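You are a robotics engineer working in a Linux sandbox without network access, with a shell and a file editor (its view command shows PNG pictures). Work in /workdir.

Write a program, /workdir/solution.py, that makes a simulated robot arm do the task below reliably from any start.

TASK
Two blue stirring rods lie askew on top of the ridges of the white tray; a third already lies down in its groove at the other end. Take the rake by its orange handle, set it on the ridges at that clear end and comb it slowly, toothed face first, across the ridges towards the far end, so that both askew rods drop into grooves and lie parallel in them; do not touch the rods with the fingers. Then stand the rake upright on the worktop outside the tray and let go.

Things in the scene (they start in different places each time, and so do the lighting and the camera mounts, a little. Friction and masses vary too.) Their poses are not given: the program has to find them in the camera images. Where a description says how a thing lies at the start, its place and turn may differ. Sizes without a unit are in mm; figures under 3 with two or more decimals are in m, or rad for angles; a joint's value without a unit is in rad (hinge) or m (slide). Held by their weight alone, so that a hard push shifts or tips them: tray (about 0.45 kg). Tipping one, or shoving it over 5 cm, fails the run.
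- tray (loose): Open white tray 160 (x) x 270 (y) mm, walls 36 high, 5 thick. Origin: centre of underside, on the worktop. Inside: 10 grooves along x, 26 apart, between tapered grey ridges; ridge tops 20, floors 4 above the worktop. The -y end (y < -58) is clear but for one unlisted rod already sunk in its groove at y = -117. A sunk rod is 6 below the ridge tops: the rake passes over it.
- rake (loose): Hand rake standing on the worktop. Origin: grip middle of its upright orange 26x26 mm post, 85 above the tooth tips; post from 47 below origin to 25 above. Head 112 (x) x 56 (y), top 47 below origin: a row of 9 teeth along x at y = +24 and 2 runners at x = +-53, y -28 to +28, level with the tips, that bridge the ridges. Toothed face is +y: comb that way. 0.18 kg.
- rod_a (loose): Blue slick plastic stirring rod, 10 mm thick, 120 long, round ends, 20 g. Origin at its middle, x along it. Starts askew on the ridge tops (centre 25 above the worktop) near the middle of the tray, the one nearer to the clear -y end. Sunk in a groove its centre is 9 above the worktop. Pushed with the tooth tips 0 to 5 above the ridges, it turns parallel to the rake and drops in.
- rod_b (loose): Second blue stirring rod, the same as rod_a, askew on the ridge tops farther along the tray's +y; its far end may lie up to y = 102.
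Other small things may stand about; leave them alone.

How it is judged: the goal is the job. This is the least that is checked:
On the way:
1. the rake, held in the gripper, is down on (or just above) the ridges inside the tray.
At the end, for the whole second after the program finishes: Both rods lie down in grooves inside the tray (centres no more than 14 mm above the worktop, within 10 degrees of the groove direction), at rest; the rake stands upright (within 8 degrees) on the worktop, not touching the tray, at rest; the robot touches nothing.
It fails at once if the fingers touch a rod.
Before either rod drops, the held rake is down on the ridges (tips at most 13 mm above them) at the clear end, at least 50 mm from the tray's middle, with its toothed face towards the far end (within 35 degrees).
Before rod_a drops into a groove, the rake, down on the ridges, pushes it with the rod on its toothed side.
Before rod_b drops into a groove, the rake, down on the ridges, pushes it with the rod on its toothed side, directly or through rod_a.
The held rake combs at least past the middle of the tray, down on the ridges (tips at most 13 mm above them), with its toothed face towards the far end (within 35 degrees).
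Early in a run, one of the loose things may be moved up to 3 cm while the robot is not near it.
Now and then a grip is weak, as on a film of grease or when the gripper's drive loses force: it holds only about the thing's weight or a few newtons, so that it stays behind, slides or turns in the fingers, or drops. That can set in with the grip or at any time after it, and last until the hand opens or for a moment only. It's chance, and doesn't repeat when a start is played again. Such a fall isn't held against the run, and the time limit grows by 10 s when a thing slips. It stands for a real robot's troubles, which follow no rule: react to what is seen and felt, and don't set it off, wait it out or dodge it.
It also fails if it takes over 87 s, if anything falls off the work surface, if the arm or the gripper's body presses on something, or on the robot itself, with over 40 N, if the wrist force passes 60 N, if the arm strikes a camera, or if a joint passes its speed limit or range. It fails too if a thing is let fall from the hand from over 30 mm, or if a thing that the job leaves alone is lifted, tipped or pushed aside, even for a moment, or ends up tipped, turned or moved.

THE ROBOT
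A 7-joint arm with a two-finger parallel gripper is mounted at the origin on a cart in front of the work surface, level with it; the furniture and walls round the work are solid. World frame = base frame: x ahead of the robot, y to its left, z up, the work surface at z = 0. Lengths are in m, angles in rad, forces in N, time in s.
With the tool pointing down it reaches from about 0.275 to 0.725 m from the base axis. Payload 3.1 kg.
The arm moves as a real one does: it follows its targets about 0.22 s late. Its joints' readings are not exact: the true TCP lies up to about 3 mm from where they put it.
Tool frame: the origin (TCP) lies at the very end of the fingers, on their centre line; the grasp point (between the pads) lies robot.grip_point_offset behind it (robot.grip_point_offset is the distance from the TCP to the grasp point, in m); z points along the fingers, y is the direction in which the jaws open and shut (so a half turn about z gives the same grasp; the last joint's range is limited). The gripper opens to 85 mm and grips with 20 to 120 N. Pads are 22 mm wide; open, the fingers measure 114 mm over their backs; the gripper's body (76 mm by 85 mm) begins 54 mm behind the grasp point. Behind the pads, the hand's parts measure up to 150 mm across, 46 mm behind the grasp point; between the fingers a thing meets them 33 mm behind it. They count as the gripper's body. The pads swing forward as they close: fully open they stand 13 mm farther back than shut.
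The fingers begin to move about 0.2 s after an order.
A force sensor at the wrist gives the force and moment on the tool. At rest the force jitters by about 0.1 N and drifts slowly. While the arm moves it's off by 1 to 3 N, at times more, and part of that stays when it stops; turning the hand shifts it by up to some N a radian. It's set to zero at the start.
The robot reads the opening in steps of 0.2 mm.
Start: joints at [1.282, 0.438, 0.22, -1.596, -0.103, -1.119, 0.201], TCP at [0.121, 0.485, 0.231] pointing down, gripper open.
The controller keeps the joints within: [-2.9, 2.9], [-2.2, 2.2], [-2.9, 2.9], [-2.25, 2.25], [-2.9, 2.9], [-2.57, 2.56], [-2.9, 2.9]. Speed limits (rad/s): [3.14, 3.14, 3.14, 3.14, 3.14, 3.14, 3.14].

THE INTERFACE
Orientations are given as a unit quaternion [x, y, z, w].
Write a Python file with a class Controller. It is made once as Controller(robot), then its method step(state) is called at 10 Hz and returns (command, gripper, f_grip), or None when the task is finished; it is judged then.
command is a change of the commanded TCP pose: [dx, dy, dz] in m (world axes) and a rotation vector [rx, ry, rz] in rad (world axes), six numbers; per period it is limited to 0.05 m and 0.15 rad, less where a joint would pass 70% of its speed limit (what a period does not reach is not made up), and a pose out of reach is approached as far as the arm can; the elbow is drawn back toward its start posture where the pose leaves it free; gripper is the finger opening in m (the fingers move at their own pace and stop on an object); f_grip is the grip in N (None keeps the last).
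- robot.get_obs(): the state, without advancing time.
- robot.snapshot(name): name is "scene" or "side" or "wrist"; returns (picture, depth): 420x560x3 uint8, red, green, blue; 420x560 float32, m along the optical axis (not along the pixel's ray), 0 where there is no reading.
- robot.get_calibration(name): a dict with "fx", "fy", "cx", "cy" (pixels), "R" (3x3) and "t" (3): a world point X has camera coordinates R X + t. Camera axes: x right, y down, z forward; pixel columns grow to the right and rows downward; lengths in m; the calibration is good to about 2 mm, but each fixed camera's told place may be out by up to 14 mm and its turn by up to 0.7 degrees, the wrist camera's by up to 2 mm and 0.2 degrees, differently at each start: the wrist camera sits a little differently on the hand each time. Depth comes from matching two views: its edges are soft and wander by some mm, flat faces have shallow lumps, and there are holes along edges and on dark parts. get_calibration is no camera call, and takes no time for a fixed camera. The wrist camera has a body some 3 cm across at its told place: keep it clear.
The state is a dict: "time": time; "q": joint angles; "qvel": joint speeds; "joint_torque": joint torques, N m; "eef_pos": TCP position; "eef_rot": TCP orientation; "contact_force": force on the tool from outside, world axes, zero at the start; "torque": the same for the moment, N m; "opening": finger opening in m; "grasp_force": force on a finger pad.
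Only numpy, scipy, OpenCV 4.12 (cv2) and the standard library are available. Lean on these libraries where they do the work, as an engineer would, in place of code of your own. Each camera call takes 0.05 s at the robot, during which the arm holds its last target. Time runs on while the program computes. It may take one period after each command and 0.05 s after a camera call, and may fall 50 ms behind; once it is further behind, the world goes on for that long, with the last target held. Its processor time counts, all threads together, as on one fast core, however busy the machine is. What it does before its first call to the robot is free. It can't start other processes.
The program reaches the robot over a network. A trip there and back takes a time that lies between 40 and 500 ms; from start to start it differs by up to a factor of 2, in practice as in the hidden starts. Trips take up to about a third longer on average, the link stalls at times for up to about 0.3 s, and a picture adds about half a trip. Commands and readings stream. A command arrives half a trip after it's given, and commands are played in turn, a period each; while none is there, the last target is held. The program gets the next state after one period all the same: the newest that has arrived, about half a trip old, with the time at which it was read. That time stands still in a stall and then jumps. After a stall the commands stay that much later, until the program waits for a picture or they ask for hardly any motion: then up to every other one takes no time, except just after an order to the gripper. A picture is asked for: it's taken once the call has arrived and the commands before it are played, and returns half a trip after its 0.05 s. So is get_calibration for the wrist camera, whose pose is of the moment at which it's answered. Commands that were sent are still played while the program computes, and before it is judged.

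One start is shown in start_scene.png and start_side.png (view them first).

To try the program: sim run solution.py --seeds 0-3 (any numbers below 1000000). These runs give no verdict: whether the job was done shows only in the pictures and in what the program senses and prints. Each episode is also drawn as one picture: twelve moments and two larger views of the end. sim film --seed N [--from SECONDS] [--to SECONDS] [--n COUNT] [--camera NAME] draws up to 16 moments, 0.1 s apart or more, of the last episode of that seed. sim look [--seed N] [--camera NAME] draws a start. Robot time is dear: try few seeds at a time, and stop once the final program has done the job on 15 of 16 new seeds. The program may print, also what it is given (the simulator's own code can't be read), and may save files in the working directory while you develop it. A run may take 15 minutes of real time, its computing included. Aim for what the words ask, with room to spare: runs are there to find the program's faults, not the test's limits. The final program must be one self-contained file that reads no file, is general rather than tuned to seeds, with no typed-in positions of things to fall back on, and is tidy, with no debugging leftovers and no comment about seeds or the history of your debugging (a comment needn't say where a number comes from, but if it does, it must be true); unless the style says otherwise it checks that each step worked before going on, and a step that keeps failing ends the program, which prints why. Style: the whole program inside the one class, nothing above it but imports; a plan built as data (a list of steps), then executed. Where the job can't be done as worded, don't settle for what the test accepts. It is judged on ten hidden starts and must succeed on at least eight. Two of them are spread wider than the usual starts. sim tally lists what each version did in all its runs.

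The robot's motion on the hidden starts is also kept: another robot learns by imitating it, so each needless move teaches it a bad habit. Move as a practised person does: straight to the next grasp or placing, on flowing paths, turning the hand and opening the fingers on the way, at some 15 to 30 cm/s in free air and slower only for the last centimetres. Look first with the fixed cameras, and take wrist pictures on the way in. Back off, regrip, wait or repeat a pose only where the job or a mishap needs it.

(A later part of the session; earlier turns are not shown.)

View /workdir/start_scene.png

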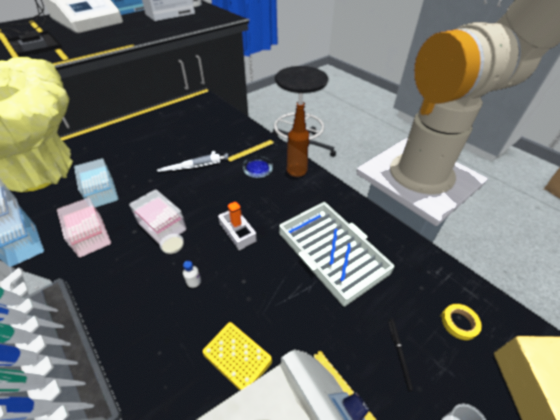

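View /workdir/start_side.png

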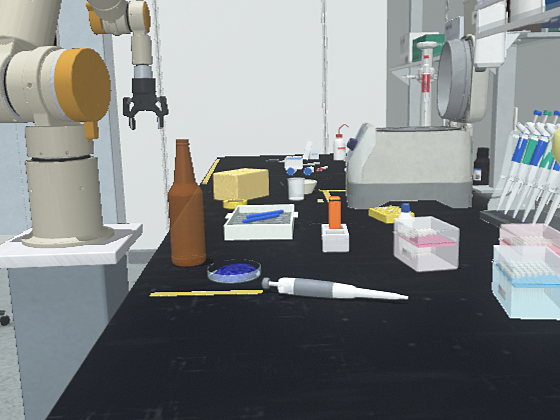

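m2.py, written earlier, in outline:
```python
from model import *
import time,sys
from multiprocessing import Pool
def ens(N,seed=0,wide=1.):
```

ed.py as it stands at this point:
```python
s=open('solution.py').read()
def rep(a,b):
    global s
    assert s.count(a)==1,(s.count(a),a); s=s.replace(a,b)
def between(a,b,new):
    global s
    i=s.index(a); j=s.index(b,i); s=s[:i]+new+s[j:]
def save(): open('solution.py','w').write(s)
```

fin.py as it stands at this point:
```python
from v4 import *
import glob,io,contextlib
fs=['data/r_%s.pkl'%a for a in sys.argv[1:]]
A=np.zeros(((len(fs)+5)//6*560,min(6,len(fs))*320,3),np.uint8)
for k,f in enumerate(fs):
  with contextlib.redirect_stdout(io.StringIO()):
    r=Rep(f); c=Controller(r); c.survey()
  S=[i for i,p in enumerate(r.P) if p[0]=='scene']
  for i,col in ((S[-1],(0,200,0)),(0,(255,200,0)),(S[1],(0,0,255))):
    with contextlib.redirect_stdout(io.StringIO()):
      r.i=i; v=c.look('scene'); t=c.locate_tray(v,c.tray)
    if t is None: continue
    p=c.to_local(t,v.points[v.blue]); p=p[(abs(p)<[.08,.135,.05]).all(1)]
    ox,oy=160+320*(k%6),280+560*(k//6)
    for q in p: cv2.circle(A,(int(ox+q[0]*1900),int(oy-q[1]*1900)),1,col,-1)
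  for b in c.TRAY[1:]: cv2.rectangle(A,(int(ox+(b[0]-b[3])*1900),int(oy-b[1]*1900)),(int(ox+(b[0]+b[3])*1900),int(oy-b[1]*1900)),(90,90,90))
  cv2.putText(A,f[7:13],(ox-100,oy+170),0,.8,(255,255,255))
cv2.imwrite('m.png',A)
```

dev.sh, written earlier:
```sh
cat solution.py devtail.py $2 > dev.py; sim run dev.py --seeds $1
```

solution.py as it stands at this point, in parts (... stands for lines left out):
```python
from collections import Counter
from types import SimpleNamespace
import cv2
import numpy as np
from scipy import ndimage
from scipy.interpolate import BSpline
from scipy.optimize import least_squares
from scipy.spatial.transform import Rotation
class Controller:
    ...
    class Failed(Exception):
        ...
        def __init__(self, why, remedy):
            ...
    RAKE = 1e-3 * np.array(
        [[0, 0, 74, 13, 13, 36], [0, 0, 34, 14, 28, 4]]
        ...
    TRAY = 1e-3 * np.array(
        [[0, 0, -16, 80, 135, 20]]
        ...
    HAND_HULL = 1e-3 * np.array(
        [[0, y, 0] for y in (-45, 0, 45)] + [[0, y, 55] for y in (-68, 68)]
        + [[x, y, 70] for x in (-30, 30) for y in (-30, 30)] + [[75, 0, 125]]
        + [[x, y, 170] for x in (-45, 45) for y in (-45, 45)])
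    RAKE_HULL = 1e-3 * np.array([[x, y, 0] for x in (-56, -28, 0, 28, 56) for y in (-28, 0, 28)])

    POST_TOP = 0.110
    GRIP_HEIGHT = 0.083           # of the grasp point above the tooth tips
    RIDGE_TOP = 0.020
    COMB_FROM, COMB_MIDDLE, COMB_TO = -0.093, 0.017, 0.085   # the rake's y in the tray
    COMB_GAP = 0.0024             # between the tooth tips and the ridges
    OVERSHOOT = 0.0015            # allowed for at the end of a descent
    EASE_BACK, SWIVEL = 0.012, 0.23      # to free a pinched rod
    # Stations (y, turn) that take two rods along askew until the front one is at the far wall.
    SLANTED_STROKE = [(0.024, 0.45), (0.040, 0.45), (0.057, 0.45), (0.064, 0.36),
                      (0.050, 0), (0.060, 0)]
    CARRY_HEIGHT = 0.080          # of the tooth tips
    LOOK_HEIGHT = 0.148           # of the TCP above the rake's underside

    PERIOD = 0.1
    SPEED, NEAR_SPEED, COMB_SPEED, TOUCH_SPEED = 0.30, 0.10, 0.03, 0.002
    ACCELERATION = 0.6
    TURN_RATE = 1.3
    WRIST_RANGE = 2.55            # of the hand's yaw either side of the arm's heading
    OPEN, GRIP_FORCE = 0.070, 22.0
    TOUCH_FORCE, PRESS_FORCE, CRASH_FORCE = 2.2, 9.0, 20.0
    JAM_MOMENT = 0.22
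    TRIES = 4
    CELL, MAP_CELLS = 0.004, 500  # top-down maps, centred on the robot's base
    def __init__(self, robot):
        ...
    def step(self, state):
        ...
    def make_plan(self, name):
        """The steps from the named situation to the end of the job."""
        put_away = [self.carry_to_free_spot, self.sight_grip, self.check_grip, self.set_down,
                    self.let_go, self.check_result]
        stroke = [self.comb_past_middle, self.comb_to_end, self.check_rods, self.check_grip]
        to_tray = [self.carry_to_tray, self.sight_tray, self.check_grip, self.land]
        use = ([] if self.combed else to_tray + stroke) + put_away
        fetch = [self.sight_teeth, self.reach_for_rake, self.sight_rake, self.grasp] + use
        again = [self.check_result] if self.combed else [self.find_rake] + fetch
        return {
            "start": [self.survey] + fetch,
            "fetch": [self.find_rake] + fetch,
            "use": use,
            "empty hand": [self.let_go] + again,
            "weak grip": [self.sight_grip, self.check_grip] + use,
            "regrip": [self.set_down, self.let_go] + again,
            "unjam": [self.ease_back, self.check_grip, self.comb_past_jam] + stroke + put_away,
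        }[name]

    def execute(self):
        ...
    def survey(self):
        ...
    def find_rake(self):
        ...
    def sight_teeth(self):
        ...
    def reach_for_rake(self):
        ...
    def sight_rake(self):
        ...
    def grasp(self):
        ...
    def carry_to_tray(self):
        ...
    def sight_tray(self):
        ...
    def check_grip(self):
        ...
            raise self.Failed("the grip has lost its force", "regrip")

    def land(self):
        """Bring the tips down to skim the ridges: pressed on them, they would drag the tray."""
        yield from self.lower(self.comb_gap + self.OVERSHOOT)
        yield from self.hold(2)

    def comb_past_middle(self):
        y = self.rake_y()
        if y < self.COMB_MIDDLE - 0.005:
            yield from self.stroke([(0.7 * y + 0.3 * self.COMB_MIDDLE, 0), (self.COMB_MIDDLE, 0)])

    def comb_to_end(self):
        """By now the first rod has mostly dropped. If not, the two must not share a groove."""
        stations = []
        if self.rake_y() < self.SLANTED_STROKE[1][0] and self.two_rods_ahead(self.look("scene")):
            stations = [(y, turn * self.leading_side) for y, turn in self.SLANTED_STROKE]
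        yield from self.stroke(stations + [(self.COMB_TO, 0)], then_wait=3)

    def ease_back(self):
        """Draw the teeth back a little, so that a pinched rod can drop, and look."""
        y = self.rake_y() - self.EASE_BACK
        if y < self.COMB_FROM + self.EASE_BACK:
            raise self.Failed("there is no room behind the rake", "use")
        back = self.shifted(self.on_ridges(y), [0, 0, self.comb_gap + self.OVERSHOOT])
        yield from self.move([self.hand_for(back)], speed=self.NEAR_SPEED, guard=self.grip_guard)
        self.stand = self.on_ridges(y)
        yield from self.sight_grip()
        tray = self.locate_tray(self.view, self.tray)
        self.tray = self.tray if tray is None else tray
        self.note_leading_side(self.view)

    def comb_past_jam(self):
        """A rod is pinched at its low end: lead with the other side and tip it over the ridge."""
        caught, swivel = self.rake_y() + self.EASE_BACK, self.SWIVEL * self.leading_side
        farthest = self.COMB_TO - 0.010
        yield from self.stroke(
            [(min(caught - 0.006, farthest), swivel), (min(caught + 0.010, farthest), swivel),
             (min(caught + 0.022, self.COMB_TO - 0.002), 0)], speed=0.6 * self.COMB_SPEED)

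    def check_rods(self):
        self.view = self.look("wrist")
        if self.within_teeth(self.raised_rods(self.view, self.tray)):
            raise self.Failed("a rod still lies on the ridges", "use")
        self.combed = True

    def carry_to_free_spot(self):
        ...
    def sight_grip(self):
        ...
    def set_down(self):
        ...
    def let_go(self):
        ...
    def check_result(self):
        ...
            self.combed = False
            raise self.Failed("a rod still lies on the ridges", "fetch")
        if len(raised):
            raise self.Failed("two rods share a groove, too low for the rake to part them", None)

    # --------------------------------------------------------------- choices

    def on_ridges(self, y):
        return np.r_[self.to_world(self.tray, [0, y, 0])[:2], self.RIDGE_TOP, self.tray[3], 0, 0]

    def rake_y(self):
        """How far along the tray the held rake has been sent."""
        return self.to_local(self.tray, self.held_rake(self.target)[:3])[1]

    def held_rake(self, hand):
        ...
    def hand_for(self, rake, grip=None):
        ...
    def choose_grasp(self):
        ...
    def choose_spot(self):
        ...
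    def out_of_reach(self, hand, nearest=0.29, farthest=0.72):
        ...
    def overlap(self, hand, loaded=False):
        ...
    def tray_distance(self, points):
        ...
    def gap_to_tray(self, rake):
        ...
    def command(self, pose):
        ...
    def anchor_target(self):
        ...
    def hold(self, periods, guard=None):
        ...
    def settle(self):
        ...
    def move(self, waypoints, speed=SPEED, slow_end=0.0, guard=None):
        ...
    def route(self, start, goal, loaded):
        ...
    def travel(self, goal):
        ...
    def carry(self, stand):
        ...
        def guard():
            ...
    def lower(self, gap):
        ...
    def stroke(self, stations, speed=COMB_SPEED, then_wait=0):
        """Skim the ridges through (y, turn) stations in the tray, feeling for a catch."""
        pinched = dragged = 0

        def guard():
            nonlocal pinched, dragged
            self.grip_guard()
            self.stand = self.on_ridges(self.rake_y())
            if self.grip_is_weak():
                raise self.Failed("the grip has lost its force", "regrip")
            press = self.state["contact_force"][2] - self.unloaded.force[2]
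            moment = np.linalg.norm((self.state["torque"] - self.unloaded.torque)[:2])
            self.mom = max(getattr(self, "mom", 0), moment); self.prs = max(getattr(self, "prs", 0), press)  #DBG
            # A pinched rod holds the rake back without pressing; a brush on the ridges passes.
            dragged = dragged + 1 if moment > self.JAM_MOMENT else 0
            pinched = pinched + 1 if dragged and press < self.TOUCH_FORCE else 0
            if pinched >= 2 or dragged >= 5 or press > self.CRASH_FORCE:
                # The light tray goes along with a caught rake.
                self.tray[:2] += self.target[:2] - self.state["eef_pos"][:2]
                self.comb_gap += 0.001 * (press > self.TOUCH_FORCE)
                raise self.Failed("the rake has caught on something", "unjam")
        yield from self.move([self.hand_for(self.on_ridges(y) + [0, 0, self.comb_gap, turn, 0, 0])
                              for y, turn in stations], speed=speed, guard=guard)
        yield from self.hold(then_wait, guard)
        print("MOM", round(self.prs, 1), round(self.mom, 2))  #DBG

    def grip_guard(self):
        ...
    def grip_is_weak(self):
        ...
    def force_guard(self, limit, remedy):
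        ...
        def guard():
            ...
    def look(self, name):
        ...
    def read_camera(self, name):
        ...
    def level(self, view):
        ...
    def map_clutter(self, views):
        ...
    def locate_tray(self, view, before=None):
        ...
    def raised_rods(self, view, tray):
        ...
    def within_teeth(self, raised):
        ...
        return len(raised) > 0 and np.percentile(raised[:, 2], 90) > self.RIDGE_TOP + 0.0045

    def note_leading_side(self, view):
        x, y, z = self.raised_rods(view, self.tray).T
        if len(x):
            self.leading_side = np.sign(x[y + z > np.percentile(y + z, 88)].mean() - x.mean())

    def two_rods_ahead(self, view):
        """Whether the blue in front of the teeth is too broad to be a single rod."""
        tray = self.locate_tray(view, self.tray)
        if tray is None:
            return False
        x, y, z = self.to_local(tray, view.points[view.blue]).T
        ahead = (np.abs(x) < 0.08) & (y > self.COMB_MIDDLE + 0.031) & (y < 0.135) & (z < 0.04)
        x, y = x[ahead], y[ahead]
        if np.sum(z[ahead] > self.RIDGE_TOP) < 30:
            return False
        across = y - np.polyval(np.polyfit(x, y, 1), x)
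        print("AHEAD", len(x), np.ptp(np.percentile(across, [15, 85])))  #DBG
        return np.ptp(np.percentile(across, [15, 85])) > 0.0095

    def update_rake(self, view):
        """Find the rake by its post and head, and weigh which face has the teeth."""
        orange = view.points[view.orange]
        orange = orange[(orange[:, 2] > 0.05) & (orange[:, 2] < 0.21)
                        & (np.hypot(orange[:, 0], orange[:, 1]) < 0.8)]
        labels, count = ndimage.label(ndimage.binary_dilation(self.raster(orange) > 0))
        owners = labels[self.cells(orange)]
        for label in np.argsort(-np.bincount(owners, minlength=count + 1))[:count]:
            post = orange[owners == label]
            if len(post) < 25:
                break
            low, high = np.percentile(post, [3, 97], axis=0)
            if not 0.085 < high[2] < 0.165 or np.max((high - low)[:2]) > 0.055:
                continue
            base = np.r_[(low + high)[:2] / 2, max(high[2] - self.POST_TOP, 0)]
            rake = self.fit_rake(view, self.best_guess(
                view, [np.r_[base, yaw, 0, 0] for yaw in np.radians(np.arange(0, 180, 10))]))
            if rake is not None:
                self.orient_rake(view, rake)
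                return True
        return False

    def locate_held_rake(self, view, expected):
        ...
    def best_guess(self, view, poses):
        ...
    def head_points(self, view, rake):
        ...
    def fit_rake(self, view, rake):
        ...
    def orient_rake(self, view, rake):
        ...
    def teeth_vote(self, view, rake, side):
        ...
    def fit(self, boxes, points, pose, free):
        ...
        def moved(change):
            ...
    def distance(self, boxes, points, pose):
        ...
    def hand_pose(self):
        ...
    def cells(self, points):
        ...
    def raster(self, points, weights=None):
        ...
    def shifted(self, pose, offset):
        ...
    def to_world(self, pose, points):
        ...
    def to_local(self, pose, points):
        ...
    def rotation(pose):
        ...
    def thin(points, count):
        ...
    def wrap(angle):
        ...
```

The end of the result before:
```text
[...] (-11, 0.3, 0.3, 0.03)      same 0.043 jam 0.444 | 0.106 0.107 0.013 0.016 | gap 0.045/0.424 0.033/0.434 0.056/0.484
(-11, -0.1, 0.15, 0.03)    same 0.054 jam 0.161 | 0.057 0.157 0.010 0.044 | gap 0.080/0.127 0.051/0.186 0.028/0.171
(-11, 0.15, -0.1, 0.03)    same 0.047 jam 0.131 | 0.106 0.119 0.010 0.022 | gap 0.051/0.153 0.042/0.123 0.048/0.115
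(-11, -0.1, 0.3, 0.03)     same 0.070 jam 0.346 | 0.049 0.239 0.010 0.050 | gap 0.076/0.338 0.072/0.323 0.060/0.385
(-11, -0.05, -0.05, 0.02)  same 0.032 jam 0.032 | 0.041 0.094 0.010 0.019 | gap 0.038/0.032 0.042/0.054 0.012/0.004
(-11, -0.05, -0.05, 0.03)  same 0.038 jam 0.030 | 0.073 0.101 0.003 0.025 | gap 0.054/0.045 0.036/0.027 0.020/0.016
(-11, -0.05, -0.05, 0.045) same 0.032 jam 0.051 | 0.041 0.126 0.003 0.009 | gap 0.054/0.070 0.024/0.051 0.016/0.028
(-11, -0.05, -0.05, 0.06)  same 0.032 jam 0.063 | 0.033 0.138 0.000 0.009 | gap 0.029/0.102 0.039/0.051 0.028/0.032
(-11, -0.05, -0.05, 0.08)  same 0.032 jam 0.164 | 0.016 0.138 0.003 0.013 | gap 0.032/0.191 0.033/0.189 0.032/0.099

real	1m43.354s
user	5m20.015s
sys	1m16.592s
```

```bash
cd /workdir && cat > m6.py <<'EOF'
from m2 import *
def go(st,idx,rec=None):
    st=np.array(st,float); st[:,:2]*=1e-3
    S,mu,roll,gap,e,et=ens(6000,9,1.15); gap=gap+.0005; roll=roll*.85
    d=np.r_[0,np.cumsum(np.maximum(np.hypot(*np.diff(st[:,:2],axis=0).T),.07*abs(np.diff(st[:,2]))))]/.03
    path=lambda t,p,u:(np.interp(t,d,st[:,1])+e[0,idx],np.interp(t,d,st[:,0])+e[1,idx],np.interp(t,d,st[:,2])+et[idx])
    return run(S[idx],path,d[-1]+.5,mu[idx],roll[idx],gap[idx])[:3]
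A=[(-85,-11,-.06),(17,-11,-.06)]
def first(idx):
    p,u,fm=go(A,idx); top=p[2]+abs(u[2])*H
    gr=np.floor(p[1]/.026)
    return idx[(p[2]>.018).all(0)], ((gr[0]==gr[1])&(p[2].max(0)<.018)).sum()
def second(a):
    st,idx=a; p,u,fm=go(A+st,idx); gr=np.floor(p[1]/.026)
    return '%s ok %.2f stack %.2f jam %.2f'%(st,((p[2].max(0)<.014)&(gr[0]!=gr[1])).mean(),((gr[0]==gr[1])&(p[2].max(0)<.019)).mean(),(fm>1.3).mean())
P=Pool(4); r=P.map(first,np.split(np.arange(6000),8)); idx=np.concatenate([x[0] for x in r]); print(len(idx),sum(x[1] for x in r))
for r in P.imap(second,[(s,idx) for s in ([(85,-11,0)],[(24,0,.45),(40,0,.45),(57,0,.45),(62,0,.36),(52,0,0),(85,0,0)],[(24,-6,.45),(40,-6,.45),(57,-6,.45),(62,-6,.36),(52,-11,0),(85,-11,0)],[(25,-11,-.15),(70,-11,-.15),(85,-11,0)])]): print(r)
EOF
time OMP_NUM_THREADS=1 python3 m6.py
```

```text
243 151
[(85, -11, 0)] ok 0.49 stack 0.21 jam 0.44
[(24, 0, 0.45), (40, 0, 0.45), (57, 0, 0.45), (62, 0, 0.36), (52, 0, 0), (85, 0, 0)] ok 0.34 stack 0.37 jam 0.43
[(24, -6, 0.45), (40, -6, 0.45), (57, -6, 0.45), (62, -6, 0.36), (52, -11, 0), (85, -11, 0)] ok 0.49 stack 0.23 jam 0.41
[(25, -11, -0.15), (70, -11, -0.15), (85, -11, 0)] ok 0.50 stack 0.20 jam 0.45

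real	0m31.879s
user	1m42.370s
sys	0m16.363s
```

```bash
cd /workdir && cp solution.py sol_slant.py && cat > e22.py <<'EOF'
from ed import *
rep('''    COMB_FROM, COMB_MIDDLE, COMB_TO = -0.093, 0.017, 0.085   # the rake's y in the tray
    COMB_GAP = 0.0024 ''','''    COMB_FROM, COMB_TO = -0.093, 0.085   # the rake's y in the tray
    LANE_EDGE = 0.0685            # how far from the tray's centre line the rake's corners may go
    TOE_IN = -0.06                # the rake's turn against the rods' slant
    COMB_GAP = 0.0029 ''')
rep('''    # Stations (y, turn) that take two rods along askew until the front one is at the far wall.
    SLANTED_STROKE = [(0.024, 0.45), (0.040, 0.45), (0.057, 0.45), (0.064, 0.36),
                      (0.050, 0), (0.060, 0)]
''','')
rep("[self.comb_past_middle, self.comb_to_end, self.check_rods","[self.comb, self.check_rods")
import ed
src=open('solution.py').read()
a=src.index("    def comb_past_middle"); b=src.index("    def ease_back")
rep(src[a:b],'''    def comb(self):
        along = np.arange(self.rake_y() + 0.012, self.COMB_TO - 0.015, 0.02)
        yield from self.stroke([(y, self.TOE_IN) for y in along] + [(self.COMB_TO, 0)], then_wait=3)

''')
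a=src.index("    def two_rods_ahead"); b=src.index("    def update_rake")
rep(src[a:b],'')
rep('''        caught, swivel = self.rake_y() + self.EASE_BACK, self.SWIVEL * self.leading_side
        farthest = self.COMB_TO - 0.010
        yield from self.stroke(
            [(min(caught - 0.006, farthest), swivel), (min(caught + 0.010, farthest), swivel),
             (min(caught + 0.022, self.COMB_TO - 0.002), 0)], speed=0.6 * self.COMB_SPEED)
''','''        caught, farthest = self.rake_y() + self.EASE_BACK, self.COMB_TO - 0.010
        stations = [(min(caught + way, farthest), self.SWIVEL) for way in (-0.006, 0.010)]
        stations.append((min(caught + 0.022, self.COMB_TO - 0.002), 0))
        yield from self.stroke(stations, speed=0.6 * self.COMB_SPEED)
''')
rep('''        if self.within_teeth(self.raised_rods(self.view, self.tray)):
''','''        if self.within_teeth(self.raised_rods(self.view, self.tray)):
            self.note_leading_side(self.view)
''')
rep('''    def on_ridges(self, y):
        return np.r_[self.to_world(self.tray, [0, y, 0])[:2], self.RIDGE_TOP, self.tray[3], 0, 0]
''','''    def on_ridges(self, y, turn=TOE_IN):
        """The rake's pose at a place along the tray, turned with the rods' slant by `turn`.

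        It keeps to the side where the rods' near ends lie. An end that rolls out past the
        teeth is carried along instead of turned, and may take both rods into one groove.
        """
        corner = self.RAKE_HULL[-1, :2] @ np.abs([np.cos(turn), np.sin(turn)])
        x = (corner - self.LANE_EDGE) * np.interp(y - self.COMB_FROM, [0, 0.012], [0.5, 1])
        place = self.to_world(self.tray, [x * self.leading_side, y, 0])
        return np.r_[place[:2], self.RIDGE_TOP, self.tray[3] + turn * self.leading_side, 0, 0]
''')
rep('''        yield from self.move([self.hand_for(self.on_ridges(y) + [0, 0, self.comb_gap, turn, 0, 0])
                              for y, turn in stations], speed=speed, guard=guard)
''','''        poses = [self.shifted(self.on_ridges(*stop), [0, 0, self.comb_gap]) for stop in stations]
        yield from self.move([self.hand_for(pose) for pose in poses], speed=speed, guard=guard)
''')
save()
EOF
python3 e22.py; grep -n "COMB_MIDDLE\|SLANT" solution.py; grep -v '#DBG' solution.py | awk 'length>100'; sh dev.sh 9,10,12 | grep -vE "  side|dir |  end|post|  rake (wrist|s)|>"
```

```text
seed 9: ran (26.71 s, 0.51 s of it while the program computed)
  peaks (forces smoothed over 0.04 s; joint_speed as a share of its limit): {'wrist_N': 13.87, 'joint_speed': 0.42}
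  printed:
    tray scene [0.5478 0.0042 0.     0.1718 0.     0.    ] 2702.0 0.82
    rods scene 288 [0.009  0.0229 0.0271 0.028  0.0291]
    GRASP z 0.06414043151052239 err -0.0005542305945802378 tgt-hand [-0.0005  0.0001  0.0048 -0.0009  0.001   0.0001]
    tray wrist [ 0.5561  0.0028 -0.0006  0.1706  0.      0.    ] 2289.0 0.82
    grip [ 0.0011 -0.0012 -0.064 ] slide -0.0007 swing 0.6
    MOM 1.0 0.08
    rods wrist 4844 [0.011  0.0131 0.0139 0.0142 0.0148]
    grip [ 0.0011 -0.0016 -0.064 ] slide -0.0007 swing 0.7
    grip [ 0.0009 -0.002  -0.0638] slide -0.0008 swing 0.7
    TOUCH 0.0643 predicted 0.0641
    tray scene [0.5479 0.0047 0.     0.1646 0.     0.    ] 2834.0 0.89
    rods scene 318 [0.0088 0.0125 0.0143 0.0152 0.0196]
    Done: the rods lie in grooves and the rake stands on the worktop.
    /workdir/data/r_453507.pkl
seed 10: ran (28.33 s, 0.53 s of it while the program computed)
  peaks (forces smoothed over 0.04 s; joint_speed as a share of its limit): {'wrist_N': 7.96, 'joint_speed': 0.45}
  printed:
    tray scene [0.6221 0.047  0.     2.9274 0.     0.    ] 2784.99951171875 0.8
    rods scene 337 [0.0112 0.0251 0.0279 0.0292 0.0302]
    GRASP z 0.06496162962386288 err -0.0018898151297894016 tgt-hand [-0.0004 -0.      0.0039  0.0002 -0.0001  0.0003]
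    tray wrist [ 0.6257  0.046  -0.0019  6.077   0.      0.    ] 2119.0 0.84
    grip [-0.0006 -0.0001 -0.0649] slide -0.002 swing 0.6
    MOM 0.5 0.07
    rods wrist 3843 [0.0106 0.0128 0.0137 0.0141 0.0147]
    grip [-0.0007  0.0002 -0.0649] slide -0.0019 swing 0.6
    grip [-0.0008 -0.     -0.0648] slide -0.0021 swing 0.7
    TOUCH 0.0639 predicted 0.065
    tray scene [0.6223 0.047  0.     6.0718 0.     0.    ] 2772.0 0.88
    rods scene 295 [0.0097 0.0124 0.014  0.015  0.0164]
    Done: the rods lie in grooves and the rake stands on the worktop.
    /workdir/data/r_468449.pkl
seed 12: ran (27.21 s, 0.66 s of it while the program computed)
  peaks (forces smoothed over 0.04 s; joint_speed as a share of its limit): {'wrist_N': 6.92, 'joint_speed': 0.43}
  printed:
    tray scene [ 0.4837 -0.0217  0.      2.9072  0.      0.    ] 2553.99951171875 0.76
    rods scene 325 [0.0099 0.0224 0.0264 0.0276 0.0286]
    GRASP z 0.06318362122485531 err 0.000866373983661575 tgt-hand [ 0.0001 -0.0005  0.0057  0.0013 -0.0009 -0.001 ]
    tray wrist [ 0.4902 -0.0279  0.0009  6.06    0.      0.    ] 1177.0 0.91
    grip [-0.0002 -0.     -0.0623] slide 0.0 swing -0.7
    MOM 0.8 0.07
    rods wrist 3188 [0.01   0.013  0.0139 0.0143 0.0147]
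    grip [-0.0001  0.     -0.0623] slide -0.0 swing -0.8
    grip [-0.0003  0.0002 -0.0624] slide 0.0001 swing -0.6
    TOUCH 0.0633 predicted 0.0632
    tray scene [ 0.4834 -0.0214  0.      6.0607  0.      0.    ] 2503.0 0.85
    rods scene 357 [0.0089 0.0126 0.0155 0.0164 0.0181]
    Done: the rods lie in grooves and the rake stands on the worktop.
    /workdir/data/r_437766.pkl
seed 9 drawn, picture: /workdir/pics/film_39_9.png
seed 10 drawn, picture: /workdir/pics/film_39_10.png
seed 12 drawn, picture: /workdir/pics/film_39_12.png
3 run
```

```bash
cd /workdir && python3 fin.py 453507 468449 437766
```

View /workdir/m.png

View /workdir/pics/film_39_12.png

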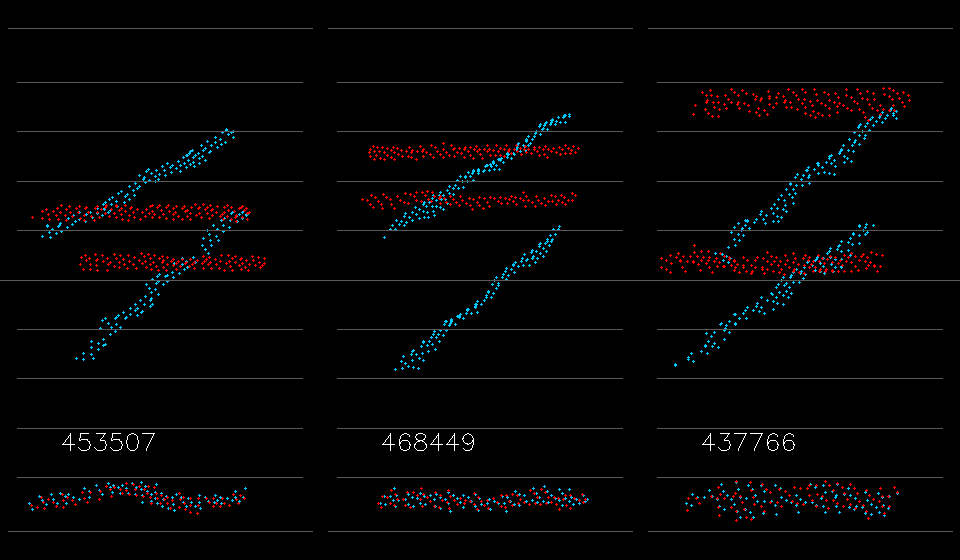

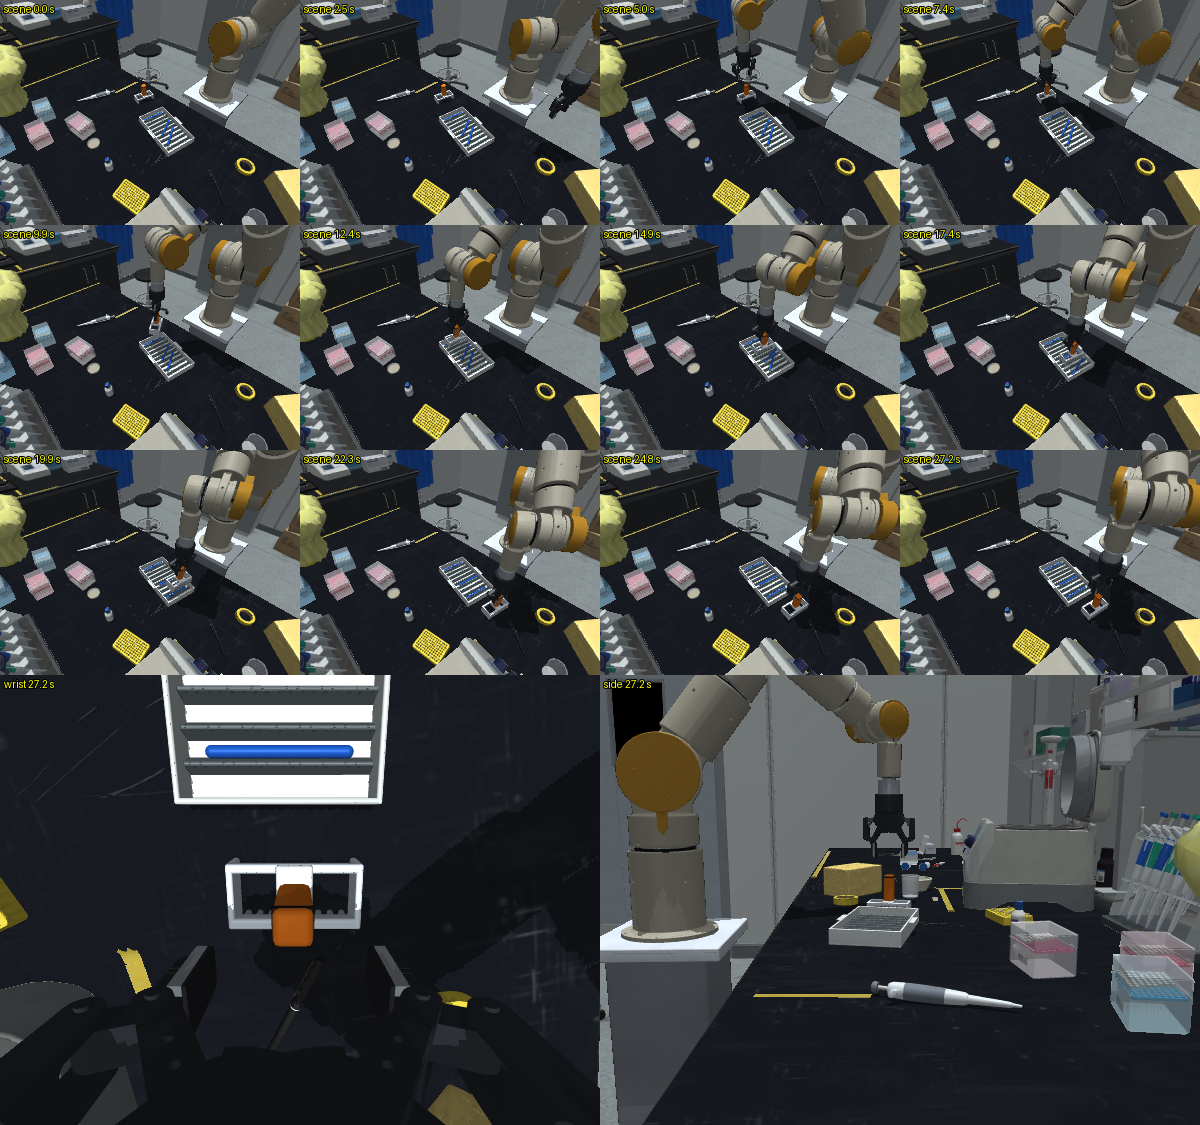

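```bash
cd /workdir && cp solution.py sol_dbg.py && sed -i '/#DBG/d' solution.py && python3 -m pyflakes solution.py 2>&1 | head -3; grep -n "print(" solution.py; awk 'length>100' solution.py; md5sum solution.py; sim run solution.py --seeds 20-23
```

```text
125:                print(f"{self.state['time']:.1f} s, {step.__name__}: {failure}")
127:                    print(f"Giving up at {step.__name__}: {failure}.")
130:        print("Done: the rods lie in grooves and the rake stands on the worktop.")
4061040482299facd10fe521acfeea3a  solution.py
seed 20: ran (30.58 s, 0.71 s of it while the program computed)
  peaks (forces smoothed over 0.04 s; joint_speed as a share of its limit): {'wrist_N': 15.89, 'joint_speed': 0.24}
  printed:
    17.7 s, comb: the rake has caught on something
    Done: the rods lie in grooves and the rake stands on the worktop.
seed 21: ran (25.41 s, 0.57 s of it while the program computed)
  peaks (forces smoothed over 0.04 s; joint_speed as a share of its limit): {'wrist_N': 3.92, 'joint_speed': 0.27}
  printed:
    Done: the rods lie in grooves and the rake stands on the worktop.
seed 22: ran (27.01 s, 0.62 s of it while the program computed)
  peaks (forces smoothed over 0.04 s; joint_speed as a share of its limit): {'wrist_N': 9.12, 'joint_speed': 0.3}
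  printed:
    Done: the rods lie in grooves and the rake stands on the worktop.
seed 23: ran (39.25 s, 0.95 s of it while the program computed)
  peaks (forces smoothed over 0.04 s; joint_speed as a share of its limit): {'wrist_N': 14.94, 'joint_speed': 0.43}
  printed:
    14.8 s, comb: the grip has lost its force
    Done: the rods lie in grooves and the rake stands on the worktop.
seed 20 drawn, picture: /workdir/pics/film_43_20.png
seed 21 drawn, picture: /workdir/pics/film_43_21.png
seed 22 drawn, picture: /workdir/pics/film_43_22.png
seed 23 drawn, picture: /workdir/pics/film_43_23.png
4 run
```

View /workdir/pics/film_43_20.png

View /workdir/pics/film_43_23.png

```bash
cd /workdir && cat > ends.py <<'EOF'
import sys,cv2,numpy as np,glob
T=[]
for s in sys.argv[1:]:
    f=max(glob.glob('pics/film_*_%s.png'%s),key=lambda n:int(n.split('_')[1])); I=cv2.imread(f)
    a=cv2.resize(I[30:225,60:260],None,fx=2.3,fy=2.3,interpolation=cv2.INTER_CUBIC); b=cv2.resize(I[480:675,960:1160],None,fx=2.3,fy=2.3,interpolation=cv2.INTER_CUBIC)
    r=np.hstack([a,b,I[675:675+a.shape[0],:600]]); cv2.putText(r,s,(5,40),0,1.2,(0,255,255),2); T.append(r)
cv2.imwrite('m.png',np.vstack(T))
EOF
python3 ends.py 20 21 22 23
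```

View /workdir/m.png

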